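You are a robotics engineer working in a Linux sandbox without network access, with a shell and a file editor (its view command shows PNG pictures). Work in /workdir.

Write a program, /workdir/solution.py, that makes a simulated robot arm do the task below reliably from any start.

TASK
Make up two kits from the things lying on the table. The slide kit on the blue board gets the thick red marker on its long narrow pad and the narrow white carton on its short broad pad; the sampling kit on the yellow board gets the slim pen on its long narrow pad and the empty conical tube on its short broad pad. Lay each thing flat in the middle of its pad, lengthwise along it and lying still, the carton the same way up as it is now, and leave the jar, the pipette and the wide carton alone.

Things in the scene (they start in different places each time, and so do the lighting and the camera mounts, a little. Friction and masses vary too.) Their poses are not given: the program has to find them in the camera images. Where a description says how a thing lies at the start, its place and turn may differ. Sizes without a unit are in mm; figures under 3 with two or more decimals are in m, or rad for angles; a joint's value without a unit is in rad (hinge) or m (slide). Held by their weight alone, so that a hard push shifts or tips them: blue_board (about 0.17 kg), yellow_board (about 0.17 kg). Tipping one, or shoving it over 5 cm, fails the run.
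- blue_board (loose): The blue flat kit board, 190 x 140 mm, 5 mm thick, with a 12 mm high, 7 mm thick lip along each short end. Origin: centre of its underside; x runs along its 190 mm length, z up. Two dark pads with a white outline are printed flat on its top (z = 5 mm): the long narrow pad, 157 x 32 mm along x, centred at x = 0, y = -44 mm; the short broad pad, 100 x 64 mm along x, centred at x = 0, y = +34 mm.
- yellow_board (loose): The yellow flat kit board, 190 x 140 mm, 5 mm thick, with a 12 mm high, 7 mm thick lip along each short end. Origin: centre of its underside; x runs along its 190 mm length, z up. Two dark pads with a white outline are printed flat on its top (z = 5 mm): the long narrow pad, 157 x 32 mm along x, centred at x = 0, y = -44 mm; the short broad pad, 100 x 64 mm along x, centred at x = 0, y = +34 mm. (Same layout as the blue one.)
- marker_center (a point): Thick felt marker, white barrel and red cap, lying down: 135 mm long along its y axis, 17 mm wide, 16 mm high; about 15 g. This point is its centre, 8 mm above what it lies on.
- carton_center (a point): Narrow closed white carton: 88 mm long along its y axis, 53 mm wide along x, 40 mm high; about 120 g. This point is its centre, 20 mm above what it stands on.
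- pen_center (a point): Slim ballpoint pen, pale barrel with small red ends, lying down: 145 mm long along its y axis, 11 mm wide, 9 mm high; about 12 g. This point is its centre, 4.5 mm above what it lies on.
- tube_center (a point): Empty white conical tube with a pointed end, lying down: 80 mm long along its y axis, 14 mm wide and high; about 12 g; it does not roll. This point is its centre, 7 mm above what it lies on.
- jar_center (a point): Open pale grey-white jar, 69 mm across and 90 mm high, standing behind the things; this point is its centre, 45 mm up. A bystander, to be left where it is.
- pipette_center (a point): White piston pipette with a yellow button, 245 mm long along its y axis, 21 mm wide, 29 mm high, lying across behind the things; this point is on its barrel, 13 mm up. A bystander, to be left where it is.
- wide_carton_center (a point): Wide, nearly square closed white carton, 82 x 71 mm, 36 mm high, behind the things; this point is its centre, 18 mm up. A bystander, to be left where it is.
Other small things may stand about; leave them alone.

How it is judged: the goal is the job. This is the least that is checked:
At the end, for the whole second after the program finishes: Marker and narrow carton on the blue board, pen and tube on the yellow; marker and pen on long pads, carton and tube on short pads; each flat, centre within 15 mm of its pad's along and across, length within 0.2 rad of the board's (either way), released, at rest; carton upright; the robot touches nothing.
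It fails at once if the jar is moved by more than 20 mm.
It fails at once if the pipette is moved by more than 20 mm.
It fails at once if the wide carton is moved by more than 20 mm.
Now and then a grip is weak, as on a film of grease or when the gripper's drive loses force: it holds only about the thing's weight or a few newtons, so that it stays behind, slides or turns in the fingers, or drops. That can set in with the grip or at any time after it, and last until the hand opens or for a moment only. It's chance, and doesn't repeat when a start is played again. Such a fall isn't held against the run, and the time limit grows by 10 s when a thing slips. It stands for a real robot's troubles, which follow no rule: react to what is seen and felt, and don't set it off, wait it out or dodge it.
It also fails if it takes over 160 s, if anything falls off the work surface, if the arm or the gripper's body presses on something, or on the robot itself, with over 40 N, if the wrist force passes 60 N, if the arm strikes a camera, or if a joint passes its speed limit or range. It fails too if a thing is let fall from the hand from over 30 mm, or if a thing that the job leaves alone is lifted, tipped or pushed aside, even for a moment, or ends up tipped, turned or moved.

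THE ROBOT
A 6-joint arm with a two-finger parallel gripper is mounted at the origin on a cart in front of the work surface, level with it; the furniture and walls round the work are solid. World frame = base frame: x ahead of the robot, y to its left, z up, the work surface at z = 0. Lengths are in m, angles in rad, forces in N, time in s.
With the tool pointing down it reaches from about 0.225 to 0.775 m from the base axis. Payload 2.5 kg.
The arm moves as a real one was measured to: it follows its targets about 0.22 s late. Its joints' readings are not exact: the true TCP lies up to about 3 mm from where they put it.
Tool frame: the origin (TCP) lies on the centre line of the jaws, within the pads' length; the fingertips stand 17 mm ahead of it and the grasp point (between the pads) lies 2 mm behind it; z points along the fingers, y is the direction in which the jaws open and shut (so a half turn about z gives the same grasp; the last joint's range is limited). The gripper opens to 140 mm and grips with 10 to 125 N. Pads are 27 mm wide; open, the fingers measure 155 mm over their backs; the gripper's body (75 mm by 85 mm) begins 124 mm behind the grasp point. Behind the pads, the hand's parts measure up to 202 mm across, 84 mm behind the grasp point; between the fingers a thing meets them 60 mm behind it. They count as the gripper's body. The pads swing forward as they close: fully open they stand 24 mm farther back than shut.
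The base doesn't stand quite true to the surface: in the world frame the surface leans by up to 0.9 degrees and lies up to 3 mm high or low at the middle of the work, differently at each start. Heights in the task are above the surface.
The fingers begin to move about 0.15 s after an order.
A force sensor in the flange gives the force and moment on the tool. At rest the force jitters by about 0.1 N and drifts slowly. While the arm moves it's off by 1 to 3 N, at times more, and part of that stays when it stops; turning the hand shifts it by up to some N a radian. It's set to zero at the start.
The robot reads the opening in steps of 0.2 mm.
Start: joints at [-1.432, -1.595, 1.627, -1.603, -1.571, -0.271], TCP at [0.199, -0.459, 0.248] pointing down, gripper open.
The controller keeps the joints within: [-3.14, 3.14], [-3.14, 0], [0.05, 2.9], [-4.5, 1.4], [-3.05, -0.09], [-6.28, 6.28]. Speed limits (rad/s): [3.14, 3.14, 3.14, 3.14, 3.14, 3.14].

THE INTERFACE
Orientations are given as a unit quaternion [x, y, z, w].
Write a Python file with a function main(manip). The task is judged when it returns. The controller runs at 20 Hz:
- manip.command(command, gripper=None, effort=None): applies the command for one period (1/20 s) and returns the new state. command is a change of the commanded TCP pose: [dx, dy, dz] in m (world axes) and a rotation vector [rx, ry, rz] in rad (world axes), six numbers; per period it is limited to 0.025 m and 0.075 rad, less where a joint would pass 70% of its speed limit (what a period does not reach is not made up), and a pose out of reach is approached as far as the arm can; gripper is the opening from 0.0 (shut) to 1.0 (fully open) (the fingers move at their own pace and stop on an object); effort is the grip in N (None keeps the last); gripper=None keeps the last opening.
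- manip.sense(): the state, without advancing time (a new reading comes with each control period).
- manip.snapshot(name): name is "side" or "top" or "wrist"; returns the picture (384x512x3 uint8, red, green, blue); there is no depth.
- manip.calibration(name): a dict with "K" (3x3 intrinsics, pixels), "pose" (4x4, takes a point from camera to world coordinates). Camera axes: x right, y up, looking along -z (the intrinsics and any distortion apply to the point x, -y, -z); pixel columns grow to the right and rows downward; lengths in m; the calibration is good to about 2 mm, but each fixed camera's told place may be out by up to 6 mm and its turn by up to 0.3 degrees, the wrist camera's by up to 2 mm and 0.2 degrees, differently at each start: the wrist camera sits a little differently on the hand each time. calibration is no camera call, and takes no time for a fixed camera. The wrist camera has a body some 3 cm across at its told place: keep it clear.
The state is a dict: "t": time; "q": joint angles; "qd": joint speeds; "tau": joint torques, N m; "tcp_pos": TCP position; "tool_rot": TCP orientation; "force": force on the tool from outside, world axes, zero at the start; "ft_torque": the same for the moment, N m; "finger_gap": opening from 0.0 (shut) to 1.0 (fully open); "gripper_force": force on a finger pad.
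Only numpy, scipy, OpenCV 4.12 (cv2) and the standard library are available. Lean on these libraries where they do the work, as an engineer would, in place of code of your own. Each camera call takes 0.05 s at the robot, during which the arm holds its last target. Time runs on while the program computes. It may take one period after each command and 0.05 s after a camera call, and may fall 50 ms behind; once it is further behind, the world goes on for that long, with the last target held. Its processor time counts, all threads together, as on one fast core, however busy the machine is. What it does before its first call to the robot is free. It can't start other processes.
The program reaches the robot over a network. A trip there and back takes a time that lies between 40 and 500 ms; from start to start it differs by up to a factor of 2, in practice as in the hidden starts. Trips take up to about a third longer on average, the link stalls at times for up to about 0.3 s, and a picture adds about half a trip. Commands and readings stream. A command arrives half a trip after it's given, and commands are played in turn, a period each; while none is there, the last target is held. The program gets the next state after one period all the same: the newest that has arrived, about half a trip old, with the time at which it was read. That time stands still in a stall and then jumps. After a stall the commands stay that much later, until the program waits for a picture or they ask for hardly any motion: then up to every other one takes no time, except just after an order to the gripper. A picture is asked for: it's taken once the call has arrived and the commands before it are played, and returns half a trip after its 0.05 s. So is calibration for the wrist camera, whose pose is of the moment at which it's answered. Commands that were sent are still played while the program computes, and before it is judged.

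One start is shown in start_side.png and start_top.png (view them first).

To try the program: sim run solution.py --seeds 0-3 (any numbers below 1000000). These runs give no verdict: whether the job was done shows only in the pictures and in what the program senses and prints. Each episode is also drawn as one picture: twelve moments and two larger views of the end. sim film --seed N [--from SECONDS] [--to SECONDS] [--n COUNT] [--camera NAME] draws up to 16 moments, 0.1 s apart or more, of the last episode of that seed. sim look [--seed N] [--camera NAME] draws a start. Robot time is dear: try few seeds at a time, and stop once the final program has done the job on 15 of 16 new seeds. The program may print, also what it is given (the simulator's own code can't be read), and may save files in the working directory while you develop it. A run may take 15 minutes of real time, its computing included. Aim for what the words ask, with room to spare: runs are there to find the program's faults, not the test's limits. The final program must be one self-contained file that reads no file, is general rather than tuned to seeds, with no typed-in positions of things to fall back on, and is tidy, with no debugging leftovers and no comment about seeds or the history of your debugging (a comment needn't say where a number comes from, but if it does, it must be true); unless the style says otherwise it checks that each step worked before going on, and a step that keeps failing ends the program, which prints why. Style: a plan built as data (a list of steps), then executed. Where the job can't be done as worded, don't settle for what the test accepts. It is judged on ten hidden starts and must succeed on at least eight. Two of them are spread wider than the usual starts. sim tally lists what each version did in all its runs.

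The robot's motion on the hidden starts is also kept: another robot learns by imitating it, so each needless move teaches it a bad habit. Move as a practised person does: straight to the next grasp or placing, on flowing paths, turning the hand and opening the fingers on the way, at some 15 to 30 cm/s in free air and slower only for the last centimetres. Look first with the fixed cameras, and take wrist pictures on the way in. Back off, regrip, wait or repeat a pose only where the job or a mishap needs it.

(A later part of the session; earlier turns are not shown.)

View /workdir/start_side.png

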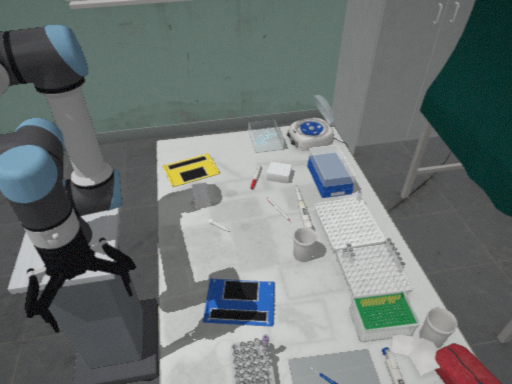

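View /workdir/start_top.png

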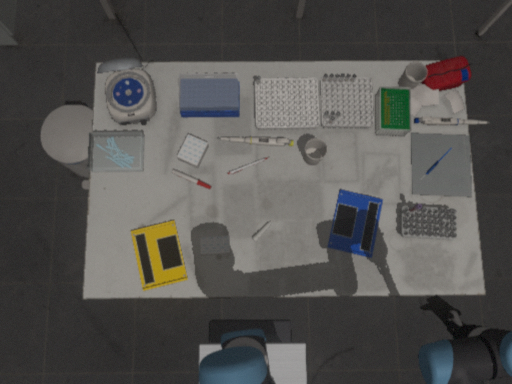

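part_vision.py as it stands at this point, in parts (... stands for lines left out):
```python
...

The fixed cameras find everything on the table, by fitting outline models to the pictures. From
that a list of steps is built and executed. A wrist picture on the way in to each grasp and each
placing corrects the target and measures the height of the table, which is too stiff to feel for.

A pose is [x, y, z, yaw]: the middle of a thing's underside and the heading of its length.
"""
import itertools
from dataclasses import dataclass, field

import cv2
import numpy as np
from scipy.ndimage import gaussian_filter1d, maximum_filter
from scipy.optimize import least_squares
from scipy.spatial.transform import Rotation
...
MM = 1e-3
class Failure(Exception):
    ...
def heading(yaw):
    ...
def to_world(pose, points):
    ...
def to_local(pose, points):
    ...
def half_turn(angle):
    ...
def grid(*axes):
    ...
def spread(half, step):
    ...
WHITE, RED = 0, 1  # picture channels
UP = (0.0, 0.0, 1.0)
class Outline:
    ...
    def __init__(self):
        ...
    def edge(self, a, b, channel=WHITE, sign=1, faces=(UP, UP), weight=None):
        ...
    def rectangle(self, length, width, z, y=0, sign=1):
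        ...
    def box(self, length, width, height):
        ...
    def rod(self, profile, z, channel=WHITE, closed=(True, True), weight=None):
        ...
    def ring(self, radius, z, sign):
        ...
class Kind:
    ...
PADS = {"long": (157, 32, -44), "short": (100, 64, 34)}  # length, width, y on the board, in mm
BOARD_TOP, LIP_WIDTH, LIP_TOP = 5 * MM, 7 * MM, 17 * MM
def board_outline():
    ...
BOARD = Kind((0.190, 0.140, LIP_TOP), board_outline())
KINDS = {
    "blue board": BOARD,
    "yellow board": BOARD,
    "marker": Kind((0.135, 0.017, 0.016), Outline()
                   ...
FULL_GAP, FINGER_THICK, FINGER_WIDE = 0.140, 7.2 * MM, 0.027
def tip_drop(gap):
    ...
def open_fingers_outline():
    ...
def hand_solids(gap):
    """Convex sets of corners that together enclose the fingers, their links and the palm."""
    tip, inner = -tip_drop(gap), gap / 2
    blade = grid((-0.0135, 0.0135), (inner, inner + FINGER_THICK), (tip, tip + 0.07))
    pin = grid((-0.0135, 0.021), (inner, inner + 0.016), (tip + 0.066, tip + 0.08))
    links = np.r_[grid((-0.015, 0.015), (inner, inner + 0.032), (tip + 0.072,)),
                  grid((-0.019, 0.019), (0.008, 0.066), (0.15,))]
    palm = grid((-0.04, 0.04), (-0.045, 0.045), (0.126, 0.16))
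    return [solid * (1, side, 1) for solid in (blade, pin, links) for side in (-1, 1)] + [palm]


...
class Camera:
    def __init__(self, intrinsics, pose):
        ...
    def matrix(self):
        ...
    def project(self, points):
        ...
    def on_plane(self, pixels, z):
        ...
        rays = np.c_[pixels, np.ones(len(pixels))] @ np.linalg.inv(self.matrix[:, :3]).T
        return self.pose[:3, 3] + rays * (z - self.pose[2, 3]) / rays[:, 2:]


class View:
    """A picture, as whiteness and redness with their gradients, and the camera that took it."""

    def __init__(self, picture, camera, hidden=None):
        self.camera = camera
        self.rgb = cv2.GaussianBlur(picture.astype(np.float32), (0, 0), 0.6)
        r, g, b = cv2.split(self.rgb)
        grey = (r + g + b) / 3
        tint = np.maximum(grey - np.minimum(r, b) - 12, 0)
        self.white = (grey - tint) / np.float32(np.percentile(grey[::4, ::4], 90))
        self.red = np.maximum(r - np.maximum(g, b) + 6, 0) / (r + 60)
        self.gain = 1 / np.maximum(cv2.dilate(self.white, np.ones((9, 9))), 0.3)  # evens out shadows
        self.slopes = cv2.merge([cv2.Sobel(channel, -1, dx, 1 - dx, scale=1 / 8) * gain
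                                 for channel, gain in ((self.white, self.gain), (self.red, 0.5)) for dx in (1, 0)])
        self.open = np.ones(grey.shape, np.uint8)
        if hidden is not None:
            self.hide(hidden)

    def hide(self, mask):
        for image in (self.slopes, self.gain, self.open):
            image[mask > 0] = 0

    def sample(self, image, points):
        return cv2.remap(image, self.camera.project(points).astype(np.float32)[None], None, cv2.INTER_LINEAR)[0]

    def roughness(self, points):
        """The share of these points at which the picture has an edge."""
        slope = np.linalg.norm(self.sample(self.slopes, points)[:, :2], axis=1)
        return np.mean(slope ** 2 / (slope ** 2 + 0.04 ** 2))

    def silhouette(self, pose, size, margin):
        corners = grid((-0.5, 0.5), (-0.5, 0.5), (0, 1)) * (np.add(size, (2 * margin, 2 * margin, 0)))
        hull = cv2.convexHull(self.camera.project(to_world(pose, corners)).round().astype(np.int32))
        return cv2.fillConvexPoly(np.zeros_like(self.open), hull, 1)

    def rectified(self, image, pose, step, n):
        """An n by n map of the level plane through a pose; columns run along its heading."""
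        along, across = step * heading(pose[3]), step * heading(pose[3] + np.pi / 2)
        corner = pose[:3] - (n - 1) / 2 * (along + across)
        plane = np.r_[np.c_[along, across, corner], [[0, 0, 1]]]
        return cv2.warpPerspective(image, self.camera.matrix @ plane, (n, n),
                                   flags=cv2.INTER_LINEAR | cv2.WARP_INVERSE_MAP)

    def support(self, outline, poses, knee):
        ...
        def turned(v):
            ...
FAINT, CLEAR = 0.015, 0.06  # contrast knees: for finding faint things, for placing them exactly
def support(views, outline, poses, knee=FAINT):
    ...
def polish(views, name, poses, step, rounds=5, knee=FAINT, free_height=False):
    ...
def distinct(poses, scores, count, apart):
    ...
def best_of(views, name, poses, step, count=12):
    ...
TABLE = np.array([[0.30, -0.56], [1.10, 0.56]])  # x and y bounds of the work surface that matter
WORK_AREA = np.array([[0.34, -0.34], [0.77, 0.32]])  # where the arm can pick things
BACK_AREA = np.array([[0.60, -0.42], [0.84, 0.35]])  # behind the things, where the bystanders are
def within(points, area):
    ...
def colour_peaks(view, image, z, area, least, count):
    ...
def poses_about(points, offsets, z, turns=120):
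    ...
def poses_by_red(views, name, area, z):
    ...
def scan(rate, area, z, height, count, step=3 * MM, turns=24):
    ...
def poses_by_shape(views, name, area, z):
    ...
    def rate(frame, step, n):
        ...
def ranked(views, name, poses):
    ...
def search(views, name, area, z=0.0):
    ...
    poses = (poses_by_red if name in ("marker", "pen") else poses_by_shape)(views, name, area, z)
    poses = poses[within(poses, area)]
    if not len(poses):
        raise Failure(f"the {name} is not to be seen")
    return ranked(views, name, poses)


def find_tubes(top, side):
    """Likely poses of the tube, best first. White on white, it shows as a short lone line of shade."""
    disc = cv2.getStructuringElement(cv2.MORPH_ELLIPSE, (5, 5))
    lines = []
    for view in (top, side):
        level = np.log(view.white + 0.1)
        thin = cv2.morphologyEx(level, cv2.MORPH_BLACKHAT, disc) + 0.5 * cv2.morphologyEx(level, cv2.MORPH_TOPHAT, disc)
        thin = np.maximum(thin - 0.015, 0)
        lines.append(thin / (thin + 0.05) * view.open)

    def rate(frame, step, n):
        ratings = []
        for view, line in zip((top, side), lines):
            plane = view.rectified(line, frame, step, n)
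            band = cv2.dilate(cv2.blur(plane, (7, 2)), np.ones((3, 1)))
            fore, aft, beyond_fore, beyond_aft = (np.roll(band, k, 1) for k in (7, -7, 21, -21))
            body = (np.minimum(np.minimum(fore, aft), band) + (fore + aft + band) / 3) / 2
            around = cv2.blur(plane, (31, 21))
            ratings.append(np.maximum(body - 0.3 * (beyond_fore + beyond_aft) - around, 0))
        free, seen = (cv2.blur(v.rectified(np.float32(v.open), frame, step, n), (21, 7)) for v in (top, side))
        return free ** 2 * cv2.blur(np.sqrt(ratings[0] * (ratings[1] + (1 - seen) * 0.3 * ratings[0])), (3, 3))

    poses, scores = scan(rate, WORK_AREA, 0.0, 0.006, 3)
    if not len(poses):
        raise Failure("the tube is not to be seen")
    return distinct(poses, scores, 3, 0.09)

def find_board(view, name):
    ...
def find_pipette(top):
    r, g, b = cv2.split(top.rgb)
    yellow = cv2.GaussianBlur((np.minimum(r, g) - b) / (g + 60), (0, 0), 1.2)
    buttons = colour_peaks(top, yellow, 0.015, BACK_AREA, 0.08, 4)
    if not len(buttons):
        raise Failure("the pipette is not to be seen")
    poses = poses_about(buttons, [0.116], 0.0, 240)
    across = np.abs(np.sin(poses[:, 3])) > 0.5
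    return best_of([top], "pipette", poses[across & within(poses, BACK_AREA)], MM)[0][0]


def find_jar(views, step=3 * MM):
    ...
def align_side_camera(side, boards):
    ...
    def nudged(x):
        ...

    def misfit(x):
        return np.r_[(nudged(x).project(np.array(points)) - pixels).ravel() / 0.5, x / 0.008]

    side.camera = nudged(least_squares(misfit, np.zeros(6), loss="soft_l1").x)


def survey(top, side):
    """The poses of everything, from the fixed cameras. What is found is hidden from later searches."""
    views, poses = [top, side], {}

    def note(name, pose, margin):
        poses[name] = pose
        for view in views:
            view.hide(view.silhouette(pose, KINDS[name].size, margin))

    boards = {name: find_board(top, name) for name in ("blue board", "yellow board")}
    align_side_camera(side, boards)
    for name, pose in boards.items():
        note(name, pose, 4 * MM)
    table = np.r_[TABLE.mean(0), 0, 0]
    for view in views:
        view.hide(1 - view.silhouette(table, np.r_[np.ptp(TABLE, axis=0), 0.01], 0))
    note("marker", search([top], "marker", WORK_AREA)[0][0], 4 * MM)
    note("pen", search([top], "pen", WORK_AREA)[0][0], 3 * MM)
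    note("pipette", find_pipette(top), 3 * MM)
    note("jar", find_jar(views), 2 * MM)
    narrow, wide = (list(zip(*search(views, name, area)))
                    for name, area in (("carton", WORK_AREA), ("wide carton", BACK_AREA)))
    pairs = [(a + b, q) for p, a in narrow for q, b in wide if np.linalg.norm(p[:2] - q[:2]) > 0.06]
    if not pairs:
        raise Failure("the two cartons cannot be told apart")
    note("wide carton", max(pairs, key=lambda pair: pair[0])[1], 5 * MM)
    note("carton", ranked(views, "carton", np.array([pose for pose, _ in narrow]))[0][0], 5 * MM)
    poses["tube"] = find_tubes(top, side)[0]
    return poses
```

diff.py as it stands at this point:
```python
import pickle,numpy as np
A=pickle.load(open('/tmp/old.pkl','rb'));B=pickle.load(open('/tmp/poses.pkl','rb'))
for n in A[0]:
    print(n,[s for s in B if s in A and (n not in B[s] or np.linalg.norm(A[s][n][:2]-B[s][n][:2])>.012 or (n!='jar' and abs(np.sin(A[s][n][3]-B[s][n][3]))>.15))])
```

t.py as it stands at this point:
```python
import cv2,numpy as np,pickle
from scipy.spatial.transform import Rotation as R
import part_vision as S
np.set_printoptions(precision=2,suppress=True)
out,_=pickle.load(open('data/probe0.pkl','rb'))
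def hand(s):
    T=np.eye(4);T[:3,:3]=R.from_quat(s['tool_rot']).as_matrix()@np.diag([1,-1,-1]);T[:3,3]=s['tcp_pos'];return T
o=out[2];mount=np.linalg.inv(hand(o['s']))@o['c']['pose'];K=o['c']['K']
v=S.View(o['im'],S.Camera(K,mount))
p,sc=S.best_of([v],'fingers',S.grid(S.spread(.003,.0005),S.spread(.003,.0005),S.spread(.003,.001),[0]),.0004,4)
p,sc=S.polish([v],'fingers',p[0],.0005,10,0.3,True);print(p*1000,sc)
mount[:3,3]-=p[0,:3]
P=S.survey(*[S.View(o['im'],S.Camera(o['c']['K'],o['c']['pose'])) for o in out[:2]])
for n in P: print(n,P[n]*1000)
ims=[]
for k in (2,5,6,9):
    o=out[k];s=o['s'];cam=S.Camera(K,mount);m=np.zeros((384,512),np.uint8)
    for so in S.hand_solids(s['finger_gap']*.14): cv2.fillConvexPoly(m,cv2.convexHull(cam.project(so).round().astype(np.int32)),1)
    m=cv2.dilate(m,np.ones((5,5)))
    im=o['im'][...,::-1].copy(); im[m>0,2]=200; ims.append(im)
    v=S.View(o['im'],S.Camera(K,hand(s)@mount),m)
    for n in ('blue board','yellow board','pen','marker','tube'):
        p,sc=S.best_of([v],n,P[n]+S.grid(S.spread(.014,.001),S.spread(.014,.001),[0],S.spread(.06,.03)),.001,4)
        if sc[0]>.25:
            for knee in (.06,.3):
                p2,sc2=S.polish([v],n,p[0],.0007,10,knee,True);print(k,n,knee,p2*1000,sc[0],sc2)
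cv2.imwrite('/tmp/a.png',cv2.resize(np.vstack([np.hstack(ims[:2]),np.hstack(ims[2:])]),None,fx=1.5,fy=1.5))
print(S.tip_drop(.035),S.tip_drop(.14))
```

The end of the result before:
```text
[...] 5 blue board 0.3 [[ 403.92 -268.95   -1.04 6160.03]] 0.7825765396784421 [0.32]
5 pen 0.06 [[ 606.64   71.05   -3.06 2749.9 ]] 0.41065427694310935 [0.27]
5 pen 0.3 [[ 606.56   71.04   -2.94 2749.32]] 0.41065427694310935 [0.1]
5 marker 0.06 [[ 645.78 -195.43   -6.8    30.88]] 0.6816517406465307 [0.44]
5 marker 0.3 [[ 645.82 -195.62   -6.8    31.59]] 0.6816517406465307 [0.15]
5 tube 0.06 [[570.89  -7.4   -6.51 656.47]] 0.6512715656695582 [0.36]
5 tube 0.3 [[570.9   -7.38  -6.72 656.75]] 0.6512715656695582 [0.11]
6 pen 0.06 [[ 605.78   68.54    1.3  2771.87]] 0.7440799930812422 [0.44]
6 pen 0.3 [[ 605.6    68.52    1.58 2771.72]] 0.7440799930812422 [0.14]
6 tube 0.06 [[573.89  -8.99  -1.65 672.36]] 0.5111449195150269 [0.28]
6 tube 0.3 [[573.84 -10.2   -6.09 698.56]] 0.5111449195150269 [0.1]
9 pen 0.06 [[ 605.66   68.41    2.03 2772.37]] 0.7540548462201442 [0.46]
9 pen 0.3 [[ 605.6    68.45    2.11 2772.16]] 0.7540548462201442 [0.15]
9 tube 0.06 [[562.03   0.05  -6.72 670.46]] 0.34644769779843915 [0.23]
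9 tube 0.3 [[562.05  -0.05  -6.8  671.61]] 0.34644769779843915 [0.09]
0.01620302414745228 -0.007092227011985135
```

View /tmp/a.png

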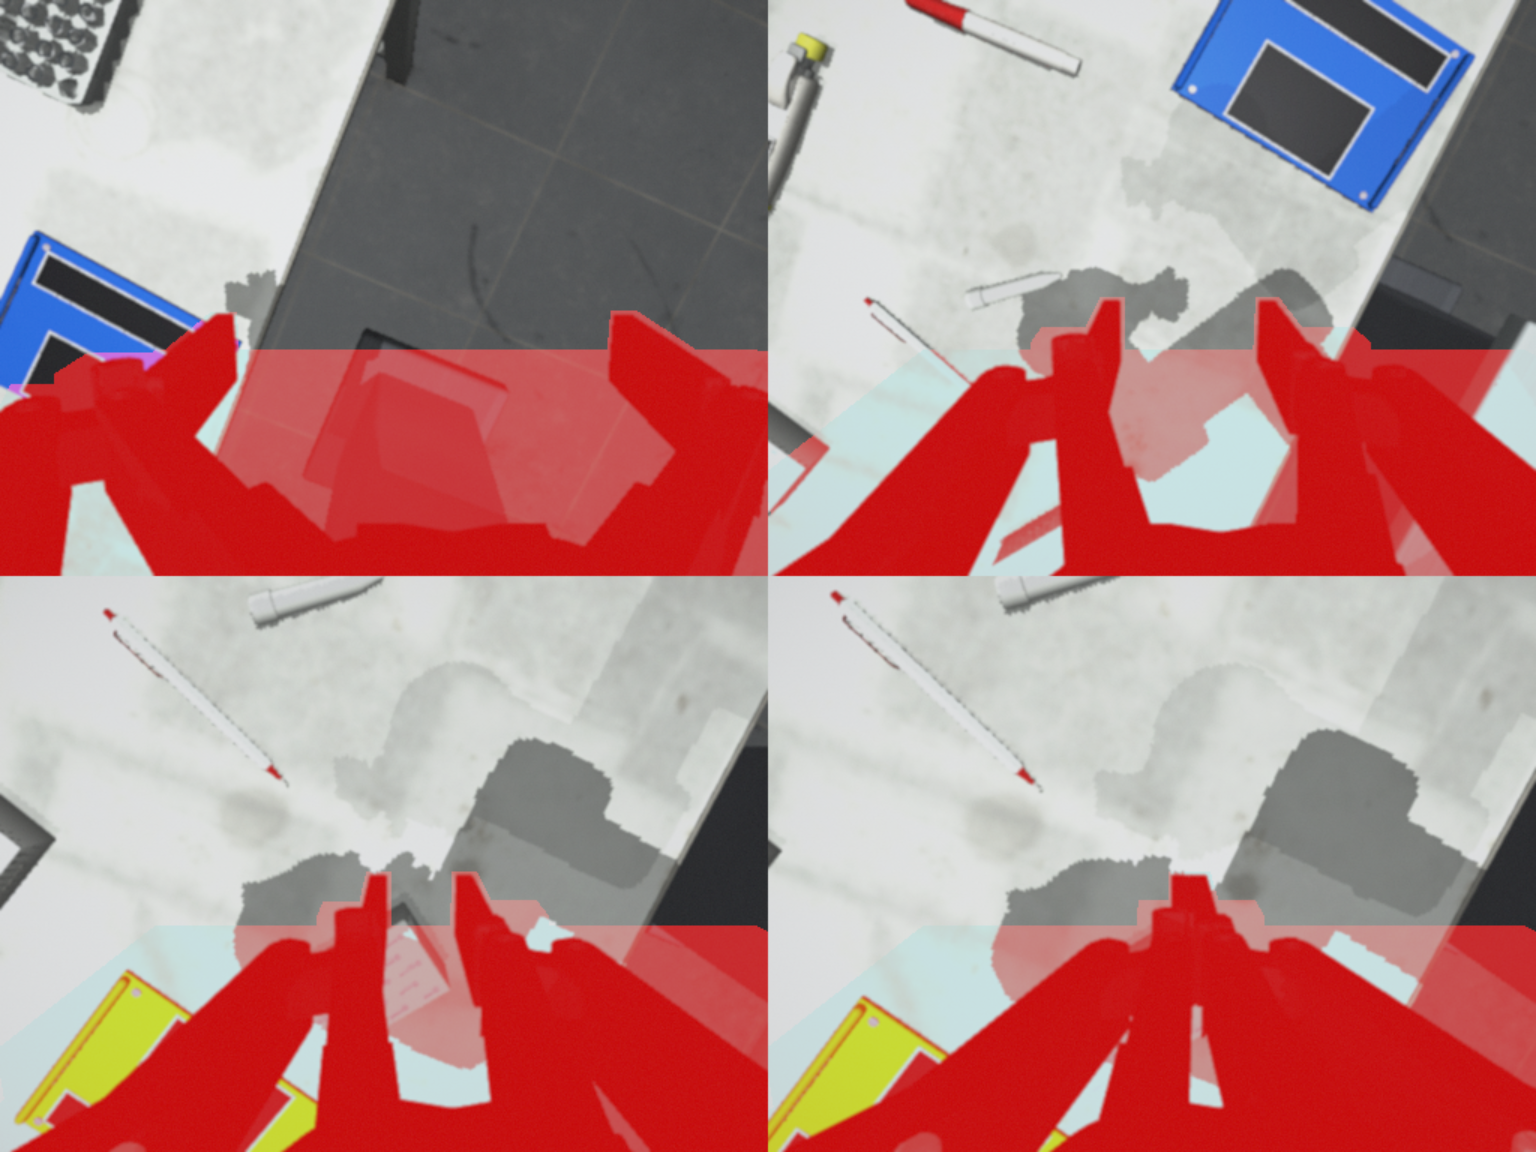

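```bash
cd /workdir; python3 - <<'E'
s=open('part_vision.py').read()
s=s.replace("palm = grid((-0.04, 0.04), (-0.045, 0.045), (0.126, 0.16))","palm = grid((-0.019, 0.019), (-0.045, 0.045), (0.126, 0.16))")
s=s.replace("grid((-0.015, 0.015), (inner, inner + 0.032), (tip + 0.072,))","grid((-0.017, 0.017), (inner, inner + 0.030), (tip + 0.078,))").replace("(0.008, 0.066), (0.15,))","(0.006, 0.060), (0.15,))")
s=s.replace("import itertools\n","import copy\nimport itertools\n").replace("from dataclasses import dataclass, field","from dataclasses import dataclass")
s=s.replace("def __init__(self, picture, camera, hidden=None):","def __init__(self, picture, camera):")
a=s.index("        if hidden is not None:"); b=s.index("    def sample")
s=s[:a]+'''
    def masked(self, mask):
        """This view, blind where the mask is 0."""
        view = copy.copy(self)
        view.slopes = cv2.bitwise_and(self.slopes, self.slopes, mask=mask)
        view.gain, view.open = self.gain * mask, self.open * mask
        return view

    def covered(self, solids):
        """A mask of the pixels covered by convex solids, each given by its corners."""
        mask = np.zeros_like(self.open)
        for corners in solids:
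            cv2.fillConvexPoly(mask, cv2.convexHull(self.camera.project(corners).round().astype(np.int32)), 1)
        return mask

    def without(self, poses, margin=4 * MM):
        """This view, blind to the things at these poses."""
        cube = grid((-0.5, 0.5), (-0.5, 0.5), (0, 1))
        solids = [to_world(pose, cube * np.add(KINDS[name].size, (2 * margin, 2 * margin, 0)))
                  for name, pose in poses.items()]
        return self.masked(1 - self.covered(solids))

'''+s[b:]
a=s.index("    def silhouette"); b=s.index("    def rectified")
s=s[:a]+s[b:]
s=s.replace("""    return best_of([top], "pipette", poses[across & within(poses, BACK_AREA)], MM)[0][0]""","""    poses, scores = best_of([top], "pipette", poses[across & within(poses, BACK_AREA)], MM)
    flanks = grid(spread(0.11, 0.005), (-0.03, 0.03), [0])  # it lies on bare table, not on the racks
    return poses[np.argmax(scores - [0.5 * top.roughness(to_world(pose, flanks)) for pose in poses])]""")
s=s.replace("def find_tubes","def find_tube").replace("Likely poses of the tube, best first. White on white, it shows","White on white, the tube shows").replace("    poses, scores = scan(rate, WORK_AREA, 0.0, 0.006, 3)","    poses, _ = scan(rate, WORK_AREA, 0.0, 0.006, 1)").replace("    return distinct(poses, scores, 3, 0.09)","    return poses[0]")
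a=s.index("def survey")
s=s[:a]+'''def find_thing(name, top, side, others):
    """The pose of one of the four things, from the fixed cameras, given where others are."""
    table = grid(*TABLE.T, [0.0])
    top, side = (view.masked(view.covered([table])).without(others) for view in (top, side))
    if name == "tube":
        return find_tube(top, side)
    return search([top, side] if name == "carton" else [top], name, WORK_AREA)[0][0]


def survey(top, side):
    """The poses of everything, from the fixed cameras. What is found is hidden from later searches."""
    poses = {name: find_board(top, name) for name in ("blue board", "yellow board")}
    align_side_camera(side, poses)
    for name in ("marker", "pen"):
        poses[name] = find_thing(name, top, side, poses)
    poses["pipette"] = find_pipette(top.without(poses))
    poses["jar"] = find_jar([top.without(poses), side.without(poses)])

    table = grid(*TABLE.T, [0.0])
    views = [view.masked(view.covered([table])).without(poses) for view in (top, side)]
    narrow, wide = search(views, "carton", WORK_AREA), search(views, "wide carton", BACK_AREA)
    apart = np.linalg.norm(narrow[0][:, None, :2] - wide[0][None, :, :2], axis=2) > 0.06
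    poses["wide carton"] = wide[0][((narrow[1][:, None] + wide[1]) * apart).max(0).argmax()]
    poses["carton"] = ranked([view.without(poses) for view in views], "carton", narrow[0])[0][0]

    del poses["marker"]  # its pale barrel is surer now that the cartons are out of the way
    for name in ("marker", "tube"):
        poses[name] = find_thing(name, top, side, poses)
    return poses
'''
open('part_vision.py','w').write(s)
E
cat > part_act.py <<'E'


def fit_near(view, name, pose, along, across, turn, flip=False):
    """The best pose in a wrist view within the given distances of a pose, and its support."""
    length = KINDS[name].size[0]
    shifts = grid(spread(along, 2 * MM), spread(across, 1.25 * MM), [0], spread(turn, 3.5 * MM / length))
    poses = np.c_[to_world(pose, shifts[:, :3]), pose[3] + shifts[:, 3]]
    if flip:
        poses = np.r_[poses, poses + (0, 0, 0, np.pi)]
    poses, _ = best_of([view], name, poses, MM, count=8)
    pose = polish([view], name, poses[0], 0.5 * MM, knee=CLEAR)[0]
    return pose[0], support([view], KINDS[name].outline, pose)[0]


def fit_height(view, name, pose):
    """Refit a pose with its height free: the thing's apparent size tells how far off it is."""
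    for step in (0.8 * MM, 0.5 * MM):
        pose = polish([view], name, pose, step, 8, SHARP, free_height=True)[0][0]
    return pose


# ---------------------------------------------------------------- what is known of the scene

KITS = {"marker": ("blue board", "long"), "carton": ("blue board", "short"),
        "pen": ("yellow board", "long"), "tube": ("yellow board", "short")}
BOARDS = ("blue board", "yellow board")


@dataclass(frozen=True)
class Grip:
    width: float  # between the pads when it is held
    tip: float  # least height of the fingertips above what it lies on
    span: float  # how far from its centre it may be gripped


GRIPS = {"marker": Grip(15 * MM, 2.8 * MM, 0.040), "carton": Grip(53 * MM, 10 * MM, 0.020),
         "pen": Grip(9 * MM, 1.5 * MM, 0.048), "tube": Grip(13 * MM, 2.2 * MM, 0.012)}
SLACK = 14 * MM  # between each open finger and the thing, where there is room

# Solid parts of the things that are not plain blocks: (x of centre, length, width, height).
PARTS = {"pipette": [(-0.095, 0.055, 0.010, 0.019), (-0.040, 0.055, 0.016, 0.024), (0.055, 0.135, 0.021, 0.029)],
         **dict.fromkeys(BOARDS, [(0, 0.190, 0.140, BOARD_TOP)] + [(x, LIP_WIDTH, 0.140, LIP_TOP) for x in (-0.0915, 0.0915)])}


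class Surface:
    """The table as a plane in the arm's frame, from what is specified and heights seen so far."""

    def __init__(self):
        self.information, self.evidence = np.diag(1 / np.square([2.2 * MM, 0.008, 0.008])), np.zeros(3)

    @staticmethod
    def terms(point):
        return np.array([1, point[0] - 0.55, point[1]])

    def add(self, point, error=0.6 * MM):
        self.information = self.information + np.outer(self.terms(point), self.terms(point)) / error ** 2
        self.evidence = self.evidence + self.terms(point) * point[2] / error ** 2

    def height(self, point):
        return self.terms(point) @ np.linalg.solve(self.information, self.evidence)

    def doubt(self, point):
        return np.sqrt(self.terms(point) @ np.linalg.solve(self.information, self.terms(point)))


def distances(name, pose, points):
    """For each solid part of a thing: its height, and how far the points are from it in plan."""
    local = to_local(pose, points)[:, :2]
    for x, length, width, height in PARTS.get(name, [(0, *KINDS[name].size)]):
        if name == "jar":
            yield height, np.linalg.norm(local, axis=1) - width / 2
        else:
            beyond = np.abs(local - (x, 0)) - (length / 2, width / 2)
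            yield height, np.linalg.norm(beyond.clip(0), axis=1) + beyond.max(1).clip(None, 0)


def room(poses, points, above):
    """How far in plan each point is from the nearest part that stands higher than `above`."""
    nearest = np.ones(len(points))
    for name, pose in poses.items():
        for height, distance in distances(name, pose, points):
            if height > above:
                nearest = np.minimum(nearest, distance)
    return nearest


def lies_on_board(poses, pose):
    return room({name: poses[name] for name in BOARDS}, pose[None, :3], 0)[0] < 0


def others(poses, *names):
    return {name: pose for name, pose in poses.items() if name not in names}


def pad_pose(poses, name):
    board, pad = KITS[name]
    return np.r_[to_world(poses[board], [0, PADS[pad][2] * MM, BOARD_TOP]), poses[board][3]]


def on_pad(poses, name):
    pad, pose = pad_pose(poses, name), poses[name]
    return np.abs(to_local(pad, pose[:3])[:2]).max() < 8 * MM and abs(half_turn(pose[3] - pad[3])) < 0.1


@dataclass
class Grasp:
    centre: np.ndarray  # of the jaws, in the thing's frame
    gap: float
    clearance: float


def hand_room(poses, pose, centres, gaps, tip):
    """For each choice of jaws' centre (in the frame of a pose) and gap, the room round the hand."""
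    square = grid(spread(1, 0.5), spread(1, 0.25), [0])
    nearest = np.ones(len(gaps))
    for half_length, beyond_pad, above in ((FINGER_WIDE / 2, FINGER_THICK, -MM), (0.021, 0.037, 0.06)):
        halves = np.c_[np.full(len(gaps), half_length), gaps / 2 + beyond_pad, 0 * gaps]
        points = to_world(pose, (centres[:, None] + square * halves[:, None]).reshape(-1, 3))
        nearest = np.minimum(nearest, room(poses, points, tip + above).reshape(len(gaps), -1).min(1))
    return nearest


def choose_grasp(poses, name):
    """Where along the thing to grip and how far to open: centred and roomy, if the neighbours allow."""
    grip, pose = GRIPS[name], poses[name]
    slacks = np.array([1, 2, 3.5, 6, 9, SLACK / MM]) * MM
    along, left, right = grid(spread(grip.span, 4 * MM), slacks, slacks).T
    centres, gaps = np.c_[along, (left - right) / 2, 0 * along], grip.width + left + right
    tip = grip.tip + BOARD_TOP * lies_on_board(poses, pose)
    near = {other: p for other, p in others(poses, name).items() if np.linalg.norm(p[:2] - pose[:2]) < 0.26}
    clearance = hand_room(near, pose, centres, gaps, tip)
    merit = (np.minimum(np.minimum(clearance, 1.5 * np.minimum(left, right)), 7 * MM)
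             - 0.05 * np.abs(along) + 0.03 * (left + right) - 0.04 * np.abs(left - right))
    best = merit.argmax()
    return Grasp(centres[best], gaps[best], clearance[best])


def way_out(poses, name):
    """The lengthwise pull that frees a thing whose end lies under the pipette; zero if it is free."""
    length, width, _ = KINDS[name].size
    body = grid(spread(length / 2, 2.5 * MM), (-width / 2, 0, width / 2), [0])

    def clear(pull):
        return room({"pipette": poses["pipette"]}, to_world(poses[name], body + (pull, 0, 0)), 0).min()

    pulls = [pull for pull in sorted(spread(0.1, 4 * MM), key=abs) if clear(pull) > 6 * MM]
    return heading(poses[name][3]) * (pulls[0] if pulls and clear(0) < 2 * MM else 0.0)


# ---------------------------------------------------------------- the arm

PERIOD, SPEED, ACCELERATION = 0.05, 0.28, 0.7
TURN_ARM = 0.22  # m of path that a radian of turning counts for
EFFORT, BUMP_FORCE = 15.0, 8.0


class Bump(Failure):
    """The hand met something."""


class Slip(Failure):
    """The thing is no longer between the fingers."""


def trajectory(waypoints, end_speed=SPEED):
    """A pose per period through the waypoints: corners rounded, and slow towards the end if asked."""
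    scale, step = np.array([1, 1, 1, TURN_ARM]), 0.5 * MM
    points = np.array(waypoints) * scale
    run = np.r_[0, np.cumsum(np.linalg.norm(np.diff(points, axis=0), axis=1) + 1e-9)]
    n = max(int(run[-1] / step), 4)
    path = np.stack([np.interp(np.linspace(0, run[-1], n), run, axis) for axis in points.T], 1)
    padded = np.pad(path, ((n - 1, n - 1), (0, 0)), "reflect", reflect_type="odd")
    path = gaussian_filter1d(padded, min(0.013 / step, n / 8), axis=0)[n - 1:2 * n - 1]
    legs = np.linalg.norm(np.diff(path, axis=0), axis=1) + 1e-12
    run = np.r_[0, np.cumsum(legs)]
    bend = np.linalg.norm(np.diff(np.diff(path, axis=0) / legs[:, None], axis=0), axis=1) / legs[1:]
    limit = np.r_[0, np.minimum(np.sqrt(1.5 * ACCELERATION / (bend + 1e-6)), SPEED), 0]
    limit = np.minimum(limit, end_speed + 4 * (run[-1] - run))
    gain = 2 * ACCELERATION * run
    speed = np.sqrt(np.minimum(np.minimum.accumulate(limit ** 2 - gain) + gain,
                               np.minimum.accumulate((limit ** 2 + gain)[::-1])[::-1] - gain).clip(0))
    times = np.r_[0, np.cumsum(2 * legs / (speed[1:] + speed[:-1] + 1e-9))]
    ticks = np.linspace(0, times[-1], int(np.ceil(times[-1] / PERIOD)) + 1)[1:]
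    return np.stack([np.interp(ticks, times, axis) for axis in path.T], 1) / scale


class Arm:
    """Moves the hand, always pointing down, and takes its pictures. Its pose is that of the TCP."""

    def __init__(self, manip):
        self.manip, self.state = manip, manip.sense()
        frame = self.frame()
        self.target = np.r_[frame[:3, 3], np.arctan2(frame[1, 0], frame[0, 0])]
        self.home = self.target.copy()
        self.opening, self.holding = FULL_GAP, None
        told = manip.calibration("wrist")
        self.mount = Camera(told["K"], np.linalg.inv(frame) @ told["pose"])

    def frame(self):
        frame = np.eye(4)
        frame[:3, :3] = Rotation.from_quat(self.state["tool_rot"]).as_matrix() @ np.diag([1, -1, -1])
        frame[:3, 3] = self.state["tcp_pos"]
        return frame

    @property
    def gap(self):
        return self.state["finger_gap"] * FULL_GAP

    def calibrate_camera(self):
        """Correct the wrist camera's told place by where it sees the open fingertips."""
        view = View(self.manip.snapshot("wrist"), self.mount)
        shifts = grid(spread(3 * MM, 0.5 * MM), spread(3 * MM, 0.5 * MM), spread(2 * MM, MM), [0])
        seen = fit_height(view, "fingers", best_of([view], "fingers", shifts, 0.4 * MM, count=4)[0][0])
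        if np.linalg.norm(seen[:3]) < 4.5 * MM:
            self.mount.pose[:3, 3] -= seen[:3]

    def step(self, pose=None):
        """Command one period."""
        change = np.zeros(4) if pose is None else pose - self.target
        self.target = self.target + change
        self.state = self.manip.command(np.r_[change[:3], 0, 0, change[3]],
                                        gripper=self.opening / FULL_GAP, effort=EFFORT)
        if self.holding and self.gap < 2 * MM + 0.2 * GRIPS[self.holding].width:
            name, self.holding = self.holding, None
            raise Slip(f"the {name} slipped out of the fingers")

    def move(self, waypoints, end_speed=SPEED, settle=None):
        """Follow a path, and if asked wait until the arm is within `settle` (x, y, z) of its end.
        On meeting anything, fall back at once to where that was felt."""
        rest = np.array(self.state["force"])

        def feel():
            if np.linalg.norm(self.state["force"] - rest) > BUMP_FORCE:
                back = np.r_[self.state["tcp_pos"] + np.array([0, 0, MM]), self.target[3]]
                for pose in np.linspace(self.target, back, 2 + int(np.linalg.norm(back - self.target) / 0.02))[1:]:
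                    self.step(pose)
                raise Bump("the hand met something on its way")

        for pose in trajectory([self.target, *waypoints], end_speed):
            self.step(pose)
            feel()
        if settle is not None:
            for _ in range(40):
                if np.all(np.abs(self.state["tcp_pos"] - self.target[:3]) < settle):
                    return
                self.step()
                feel()
            self.target[:3] = self.state["tcp_pos"]
            raise Failure("the arm does not get to where it is sent")

    def set_fingers(self, gap):
        """Open or shut the fingers and wait until they get there or stop on something."""
        self.opening, gaps = gap, [self.gap]
        for _ in range(30):
            self.step()
            gaps.append(self.gap)
            gripping = self.state["gripper_force"] > 0.3 * EFFORT and abs(gaps[-1] - gaps[-2]) < 0.5 * MM
            stopped = len(gaps) > 12 and np.ptp(gaps[-8:]) < 0.5 * MM
            if abs(self.gap - gap) < 1.5 * MM or stopped or (gripping and gap < self.gap):
                return

    def look(self):
        """A wrist view, blind to the hand itself, and the same view in the frame of the hand."""
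        before = self.frame()
        picture = self.manip.snapshot("wrist")
        self.state = self.manip.sense()
        frame = self.frame()
        frame[:3, 3] += 0.35 * (before - frame)[:3, 3]  # the picture is taken between the two readings
        in_hand = View(picture, self.mount)
        in_hand = in_hand.masked(1 - cv2.dilate(in_hand.covered(hand_solids(self.gap)), np.ones((5, 5))))
        in_world = copy.copy(in_hand)
        in_world.camera = Camera(self.mount.intrinsics, frame @ self.mount.pose)
        return in_world, in_hand

    def nearest_yaw(self, yaw):
        """The heading along this line that the hand turns to soonest, keeping the wrist unwound."""
        yaw = self.target[3] + half_turn(yaw - self.target[3])
        return yaw - np.pi * np.sign(yaw) if abs(yaw) > 4.5 else yaw


# ---------------------------------------------------------------- the job

HEADROOM = 0.028  # of the fingertips, or of what they carry, above things passed over
SEEN = {"marker": 0.45, "pen": 0.45, "tube": 0.42, "carton": 0.35}  # least support in a wrist view
STILL, NEARLY = np.array([3, 3, 3]) * MM, np.array([4, 4, 30]) * MM  # settling before a picture


class Lost(Failure):
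    """The thing is not where it was looked for."""


class Job:
    def __init__(self, manip):
        self.manip, self.arm, self.surface = manip, Arm(manip), Surface()
        self.cameras = {}
        for name in ("top", "side"):
            told = manip.calibration(name)
            self.cameras[name] = Camera(told["K"], told["pose"])
        self.arm.calibrate_camera()
        top, side = self.fixed_view("top"), self.fixed_view("side")
        self.poses = survey(top, side)
        self.cameras["side"] = side.camera
        self.aligned = False  # whether the survey has been brought into the arm's frame
        self.measured = set()  # what has given a height of the table
        self.strayed = set()  # things whose place is known only roughly
        self.ruled_out = {name: [] for name in KITS}  # places where a thing was looked for in vain
        self.deeper = dict.fromkeys(KITS, 0.0)  # how much lower to grip after closing on nothing
        self.hold = None  # pose of the carried thing in the frame of the hand

    def fixed_view(self, name):
        return View(self.manip.snapshot(name), self.cameras[name])

    def rest_height(self, pose):
        return self.surface.height(pose) + BOARD_TOP * lies_on_board(self.poses, pose)

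    def resting(self, name):
        """The thing's pose at the best known height."""
        pose = self.poses[name].copy()
        pose[2] = self.rest_height(pose) if name in KITS else self.surface.height(pose)
        return pose

    def travel(self, goal, lowest, gap, settle, first=()):
        """Go in one arc, over all that is in the way, to above `goal` [x, y, yaw], ending with the
        fingertips or the carried thing at least `lowest` above the table."""
        arm, held = self.arm, self.arm.holding
        start = first[-1] if len(first) else arm.target
        below = -self.hold[2] if held else tip_drop(0)
        radius = max(gap, arm.gap) / 2 + 0.025
        if held:
            radius = max(radius, KINDS[held].size[0] / 2 + abs(self.hold[0]) + 0.015)
        line = np.linspace(start, [goal[0], goal[1], 0, goal[2]], 41)
        tops = np.zeros(len(line))
        for name, pose in others(self.poses, held).items():
            for height, distance in distances(name, pose, line[:, :3]):
                tops = np.maximum(tops, height * (distance < radius))
                tops = np.maximum(tops, (height - 0.06) * (distance < max(gap, arm.gap) / 2 + 0.06))  # knuckles
        floor = maximum_filter(tops, 3) + HEADROOM
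        floor[-1] = max(floor[-1], lowest)
        floor += below + np.array([self.surface.height(point) for point in line])
        floor[0] = max(floor[0], start[2])
        shares = np.linspace(0, 1, len(line))
        rim = np.r_[np.c_[shares, floor], [[0, -1], [1, -1]]]
        hull = np.sort([k for k in ConvexHull(rim).vertices if k < len(line)])
        arch = min(0.02, 0.08 * np.linalg.norm(line[-1, :2] - line[0, :2])) * np.sin(np.pi * shares)
        line[:, 2] = np.interp(shares, shares[hull], floor[hull]) + arch
        arm.opening = gap
        arm.move([*first, *line], settle=settle)

    def note_height(self, view, name):
        """Refit a board or the pen with its height free, and learn the table's height from it."""
        pose = fit_height(view, name, self.poses[name])
        if abs(pose[2] - self.surface.height(pose)) < 2 * MM + 3.5 * self.surface.doubt(pose):
            self.poses[name] = pose
            self.surface.add(pose[:3])
            self.measured.add(name)

    def align(self, shift):
        """Move the survey and the fixed cameras by the error that the wrist camera found in them."""
        for pose in self.poses.values():
            pose[:2] += shift
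        for camera in self.cameras.values():
            camera.pose[:2, 3] += shift
        self.aligned = True

    def locate(self, view, name):
        """Find a thing and its close neighbours in a wrist view."""
        if not self.aligned:
            pose, score = fit_near(view, name, self.resting(name), 0.02, 0.02, 0.1, flip=name == "pen")
            if score > SEEN[name]:
                self.align(pose[:2] - self.poses[name][:2])
        spine = to_world(self.poses[name], grid(spread(0.04, 0.01), [0], [0]))
        for other in others(self.poses, name, "jar"):
            if room({other: self.poses[other]}, spine, 0).min() < GRIPS[name].width / 2 + 0.035:
                pose, score = fit_near(view, other, self.resting(other), 6 * MM, 5 * MM, 0.03)
                if score > 0.3:
                    self.poses[other] = pose
        view, score = view.without(others(self.poses, name, *BOARDS), MM), 0
        if name not in self.strayed:
            reach = 0.02 if name == "tube" else 0.012
            pose, score = fit_near(view, name, self.resting(name), reach, reach, 10 * reach, flip=name != "carton")
        if score < SEEN[name]:
            area = self.poses[name][:2] + np.array([[-0.15], [0.15]])
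            try:
                pose = search([view], name, area, self.rest_height(self.poses[name]))[0][0]
            except Failure as failure:
                raise Lost(str(failure)) from None
            pose[2] = self.rest_height(pose)
            pose, score = fit_near(view, name, pose, 8 * MM, 5 * MM, 0.08, flip=name != "carton")
        if score < SEEN[name]:
            raise Lost(f"the {name} is not under the wrist camera")
        self.poses[name] = pose
        self.strayed.discard(name)

    def approach(self, name):
        """Come over a thing with the fingers opened for it, and get its exact pose."""
        for _ in range(3):
            pose, strayed = self.poses[name], name in self.strayed
            goal = np.r_[pose[:2], self.arm.nearest_yaw(pose[3])]
            gauge = name == "pen" and name not in self.measured
            if strayed:
                self.travel(goal, 0.13, FULL_GAP, NEARLY)
            else:
                self.travel(goal, 0.045, GRIPS[name].width + 2 * SLACK, STILL if gauge else NEARLY)
            view, _ = self.arm.look()
            self.locate(view, name)
            pose = self.poses[name]
            if not strayed and np.linalg.norm(pose[:2] - goal[:2]) < 0.03 and abs(half_turn(pose[3] - goal[2])) < 0.3:
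                ends = to_world(pose, grid((-0.0695, 0.060), [0], [4.5 * MM]))
                if gauge and view.sample(view.red * view.open, ends).min() > 0.15:
                    self.note_height(view, name)
                return
        raise Lost(f"the {name} is seen in a different place each time")

    def pick(self, name):
        arm, grip = self.arm, GRIPS[name]
        self.approach(name)
        pose, grasp = self.resting(name), choose_grasp(self.poses, name)
        if grasp.clearance < 0:
            raise Failure(f"there is no room for the fingers beside the {name}")
        tip = grip.tip + max(self.surface.doubt(pose) - self.deeper[name], 0)
        goal = np.r_[to_world(pose, grasp.centre + (0, 0, tip + tip_drop(grip.width))), arm.nearest_yaw(pose[3])]
        over = goal + (0, 0, 0.8 * (arm.target[2] - goal[2]), 0)
        arm.opening = grasp.gap
        arm.move([over, goal], end_speed=0.015, settle=1.2 * MM)
        arm.set_fingers(0.0)
        if abs(arm.gap - grip.width) > 4 * MM:
            self.deeper[name] += 1.5 * MM
            gap = arm.gap
            arm.set_fingers(grasp.gap)
            raise Failure(f"the fingers closed to {gap / MM:.0f} mm, not on the {name}")
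        arm.holding = name
        along, _, down = to_local(goal, pose[:3])
        self.hold = np.array([along, 0, down, np.pi * round((pose[3] - goal[3]) / np.pi)])

    def hand_pose_for(self, name):
        """The hand's pose that puts the carried thing in the middle of its pad."""
        pad = pad_pose(self.poses, name)
        yaw = self.arm.nearest_yaw(pad[3] - self.hold[3])
        return np.r_[pad[:3] - to_world([0, 0, 0, yaw], self.hold[:3]), yaw]

    def carry(self, name):
        """Bring the thing over its pad; look at the board, and at how the thing sits in the fingers."""
        arm, board = self.arm, KITS[name][0]
        pull = way_out(self.poses, name)
        if pull.any():
            arm.move([arm.target + np.r_[pull, 0]], end_speed=0.02, settle=3 * MM)
        gauge = board not in self.measured
        self.travel(self.hand_pose_for(name)[[0, 1, 3]], 0.04, 0.0, STILL if gauge else NEARLY)
        view, in_hand = arm.look()

        sags = np.arange(0, 0.03, 3 * MM) if name == "carton" else [0]
        fits = [fit_near(in_hand, name, self.hold - (0, 0, sag, 0), 0.016, 1.25 * MM, 0.02) for sag in sags]
        hold, score = max(fits, key=lambda fit: fit[1])
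        if score > 0.25:
            self.hold = hold

        carried = np.r_[to_world(arm.target, self.hold[:3]), arm.target[3] + self.hold[3]]
        view = view.without({name: carried}, 2 * MM)
        pose, score = fit_near(view, board, self.resting(board), 0.01, 0.01, 0.03)
        if score > 0.2:
            self.poses[board] = pose
            if gauge:
                self.note_height(view, board)

    def place(self, name):
        arm = self.arm
        goal = self.hand_pose_for(name)
        goal[2] = max(goal[2] + MM, pad_pose(self.poses, name)[2] + tip_drop(arm.gap) + 2 * MM)
        over = goal + (0, 0, 0.8 * (arm.target[2] - goal[2]), 0)
        self.set_down([over, goal])

    def set_down(self, waypoints):
        """Lower the carried thing, or as far as it will go, and let go."""
        arm, name = self.arm, self.arm.holding
        try:
            arm.move(waypoints, end_speed=0.015, settle=1.2 * MM)
        except Bump:
            pass
        arm.holding = None
        self.poses[name] = np.r_[to_world(arm.target, self.hold[:3]), arm.target[3] + self.hold[3]]
        arm.set_fingers(GRIPS[name].width + 0.014)

    def inspect(self, name):
        """Start upwards, and see on the way that the kit on this board lies as it should."""
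        self.arm.move([self.arm.target + (0, 0, 0.03, 0)])
        view, _ = self.arm.look()
        pose, score = fit_near(view, name, self.resting(name), 0.012, 0.01, 0.12)
        if score < 0.25:
            self.strayed.add(name)
            raise Failure(f"the {name} is not seen on its pad")
        self.poses[name] = pose
        if not on_pad(self.poses, name):
            raise Failure(f"the {name} lies off the middle of its pad")

    def seek(self, name):
        """Get the arm out of the way and look for a lost thing with the fixed cameras."""
        self.ruled_out[name].append(self.poses[name])
        home = self.arm.home
        self.travel(np.r_[home[:2], self.arm.target[3]], home[2], self.arm.opening, NEARLY)
        top, side = self.fixed_view("top"), self.fixed_view("side")
        for pose in self.ruled_out[name]:
            top, side = top.without({name: pose}), side.without({name: pose})
        self.poses[name] = find_thing(name, top, side, others(self.poses, name, *(BOARDS if name != "tube" else ())))
        self.strayed.discard(name)

    def leave(self, _):
        self.arm.move([self.arm.target + (0, 0, 0.07, 0)], settle=0.01)

    def recover(self, name, failure):
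        """Make things safe after a failed step, and return the steps that make up for it."""
        arm = self.arm
        if isinstance(failure, Slip):
            here = np.r_[arm.state["tcp_pos"], arm.target[3]]
            fell = np.r_[to_world(here, self.hold[:3]), here[3] + self.hold[3]]
            if np.linalg.norm(fell[:2] - self.poses[name][:2]) > 0.015:
                self.poses[name] = fell
                self.strayed.add(name)
        if arm.holding:
            return steps_for(name)[1:]
        return [Step("seek", name)] * isinstance(failure, Lost) + steps_for(name)


# ---------------------------------------------------------------- the plan

ATTEMPTS = 5


@dataclass(frozen=True)
class Step:
    action: str  # a method of Job
    thing: str = None


def steps_for(name):
    return [Step(action, name) for action in ("pick", "carry", "place", "inspect")]


def make_plan(poses, start):
    """The steps, in the order with the shortest way and the most room for the fingers.

    The carton needs no exact height and the pen shows its own, so they go first. Placing them
    measures the table at both boards, which the marker and the tube then rely on."""
    def cost(order):
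        scene, here, total = dict(poses), start, 0.0
        for name in order:
            total += np.linalg.norm(scene[name][:2] - here[:2])
            total += 200 * max(0, 4 * MM - choose_grasp(scene, name).clearance)
            here = scene[name] = pad_pose(scene, name)
        return total

    orders = [a + b for a in itertools.permutations(("carton", "pen")) for b in itertools.permutations(("marker", "tube"))]
    return [step for name in min(orders, key=cost) for step in steps_for(name)] + [Step("leave")]


def execute(job, plan):
    failures = dict.fromkeys(KITS, 0)
    while plan:
        step = plan.pop(0)
        try:
            getattr(job, step.action)(step.thing)
        except Failure as failure:
            print(f"{step.action}: {failure}")
            failures[step.thing] += 1
            if failures[step.thing] == ATTEMPTS:
                raise Failure(f"{ATTEMPTS} attempts at the {step.thing} failed; the last: {failure}") from None
            plan = job.recover(step.thing, failure) + [s for s in plan if s.thing != step.thing]


def main(manip):
    try:
        job = Job(manip)
        execute(job, make_plan(job.poses, job.arm.target))
        print("Both kits are made up.")
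    except Failure as failure:
        print(f"Stopped: {failure}.")
E
sed -i 's/^FAINT, CLEAR = .*/FAINT, CLEAR, SHARP = 0.015, 0.06, 0.3  # contrast knees: to find a thing, to place it, to size it/; s/^from scipy.spatial.transform/from scipy.spatial import ConvexHull\nfrom scipy.spatial.transform/' part_vision.py
cat part_vision.py part_act.py > solution.py; sed -i 's/import part_vision as S/import solution as S/' ev.py
export OMP_NUM_THREADS=1 OPENBLAS_NUM_THREADS=1; cp /tmp/poses.pkl /tmp/old.pkl; python3 ev.py; python3 diff.py
cat > clr.py <<'E'
import pickle,numpy as np,solution as S,time
P=pickle.load(open('/tmp/poses.pkl','rb'));T=0
for s,p in P.items():
    t=time.process_time();plan=S.make_plan(p,np.array([.2,-.46]));T+=time.process_time()-t
    sc=dict(p)
    for st in plan:
        if st.action=='pick':
            n=st.thing;g=S.choose_grasp(sc,n);w=S.way_out(sc,n)
            sc[n]=S.pad_pose(sc,n)
            pc=S.hand_room(S.others(sc,n),sc[n],g.centre[None]*[1,0,0],np.array([S.GRIPS[n].width+.014]),.007)[0]
            if g.clearance<.0045 or w.any() or pc<.008: print(s,n,(g.centre*1000).round(1),round(g.gap*1000,1),'clr',round(g.clearance*1000,1),w.round(3),'place',round(pc*1000))
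print(T/len(P))
E
python3 clr.py
```

```text
time 1.002927060720497
blue board score pct [0.41 0.44 0.67] 143:0.05/0.52 121:0.09/0.53 70:0.09/0.48 26:0.10/0.55 133:0.12/0.51 56:0.13/0.58 107:0.15/0.56 145:0.41/0.41 41:0.41/0.41 10:0.41/0.41
yellow board score pct [0.39 0.42 0.48] 154:0.12/0.56 22:0.39/0.39 115:0.40/0.40 142:0.41/0.41 147:0.41/0.41 39:0.41/0.41 106:0.41/0.41 124:0.41/0.41 7:0.42/0.42 12:0.42/0.42
marker score pct [0.49 0.55 0.73] 155:0.04/0.49 82:0.06/0.54 12:0.07/0.59 6:0.08/0.52 79:0.09/0.50 39:0.09/0.51 143:0.10/0.49 32:0.11/0.50 62:0.11/0.56 15:0.11/0.58
pen score pct [0.28 0.37 0.55] 51:0.28/0.28 8:0.32/0.32 93:0.32/0.32 35:0.34/0.34 15:0.34/0.34 158:0.35/0.35 62:0.37/0.37 153:0.37/0.37 61:0.37/0.37 150:0.37/0.37
pipette score pct [0.42 0.49 0.64] 155:0.00/0.52 33:0.00/0.50 4:0.01/0.48 111:0.01/0.46 95:0.02/0.49 24:0.03/0.43 123:0.04/0.65 32:0.05/0.48 150:0.05/0.50 136:0.05/0.56
jar score pct [0.39 0.46 0.51] 151:0.00/0.39 111:0.01/0.42 45:0.01/0.47 96:0.02/0.47 138:0.02/0.47 999:0.02/0.47 148:0.03/0.49 123:0.03/0.48 48:0.04/0.53 142:0.04/0.46
tube score pct [0.17 0.24 0.4 ] 123:0.00/0.31 132:0.02/0.26 65:0.03/0.19 102:0.03/0.25 120:0.06/0.17 154:0.07/0.29 152:0.08/0.22 999:0.09/0.23 74:0.10/0.30 111:0.10/0.24
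carton score pct [0.32 0.41 0.53] 999:0.02/0.32 90:0.03/0.35 117:0.04/0.32 94:0.06/0.39 151:0.08/0.34 4:0.15/0.41 24:0.16/0.38 114:0.17/0.39 154:0.17/0.42 120:0.17/0.41
wide carton score pct [0.39 0.47 0.54] 150:0.03/0.49 64:0.07/0.49 114:0.07/0.45 16:0.10/0.50 51:0.10/0.51 95:0.11/0.49 126:0.12/0.52 8:0.13/0.54 7:0.13/0.51 6:0.13/0.51
blue board []
yellow board []
marker [143]
pen []
pipette [4, 11, 33, 45, 123, 136]
jar []
wide carton []
carton []
tube [2, 11, 33, 65, 102, 123, 136]
1 pen [0. 0. 0.] 37.0 clr 20.1 [-0.044  0.002  0.   ] place 74
2 carton [0. 0. 0.] 55.0 clr 0.6 [-0.  0.  0.] place 74
32 tube [0. 0. 0.] 15.0 clr 2.3 [0. 0. 0.] place 52
61 pen [0. 0. 0.] 37.0 clr 11.7 [-0.048 -0.021  0.   ] place 74
65 carton [0. 0. 0.] 55.0 clr -0.5 [-0.  0.  0.] place 8
157 tube [0. 0. 0.] 20.0 clr 3.1 [0. 0. 0.] place 52
0.052845287838509315
```

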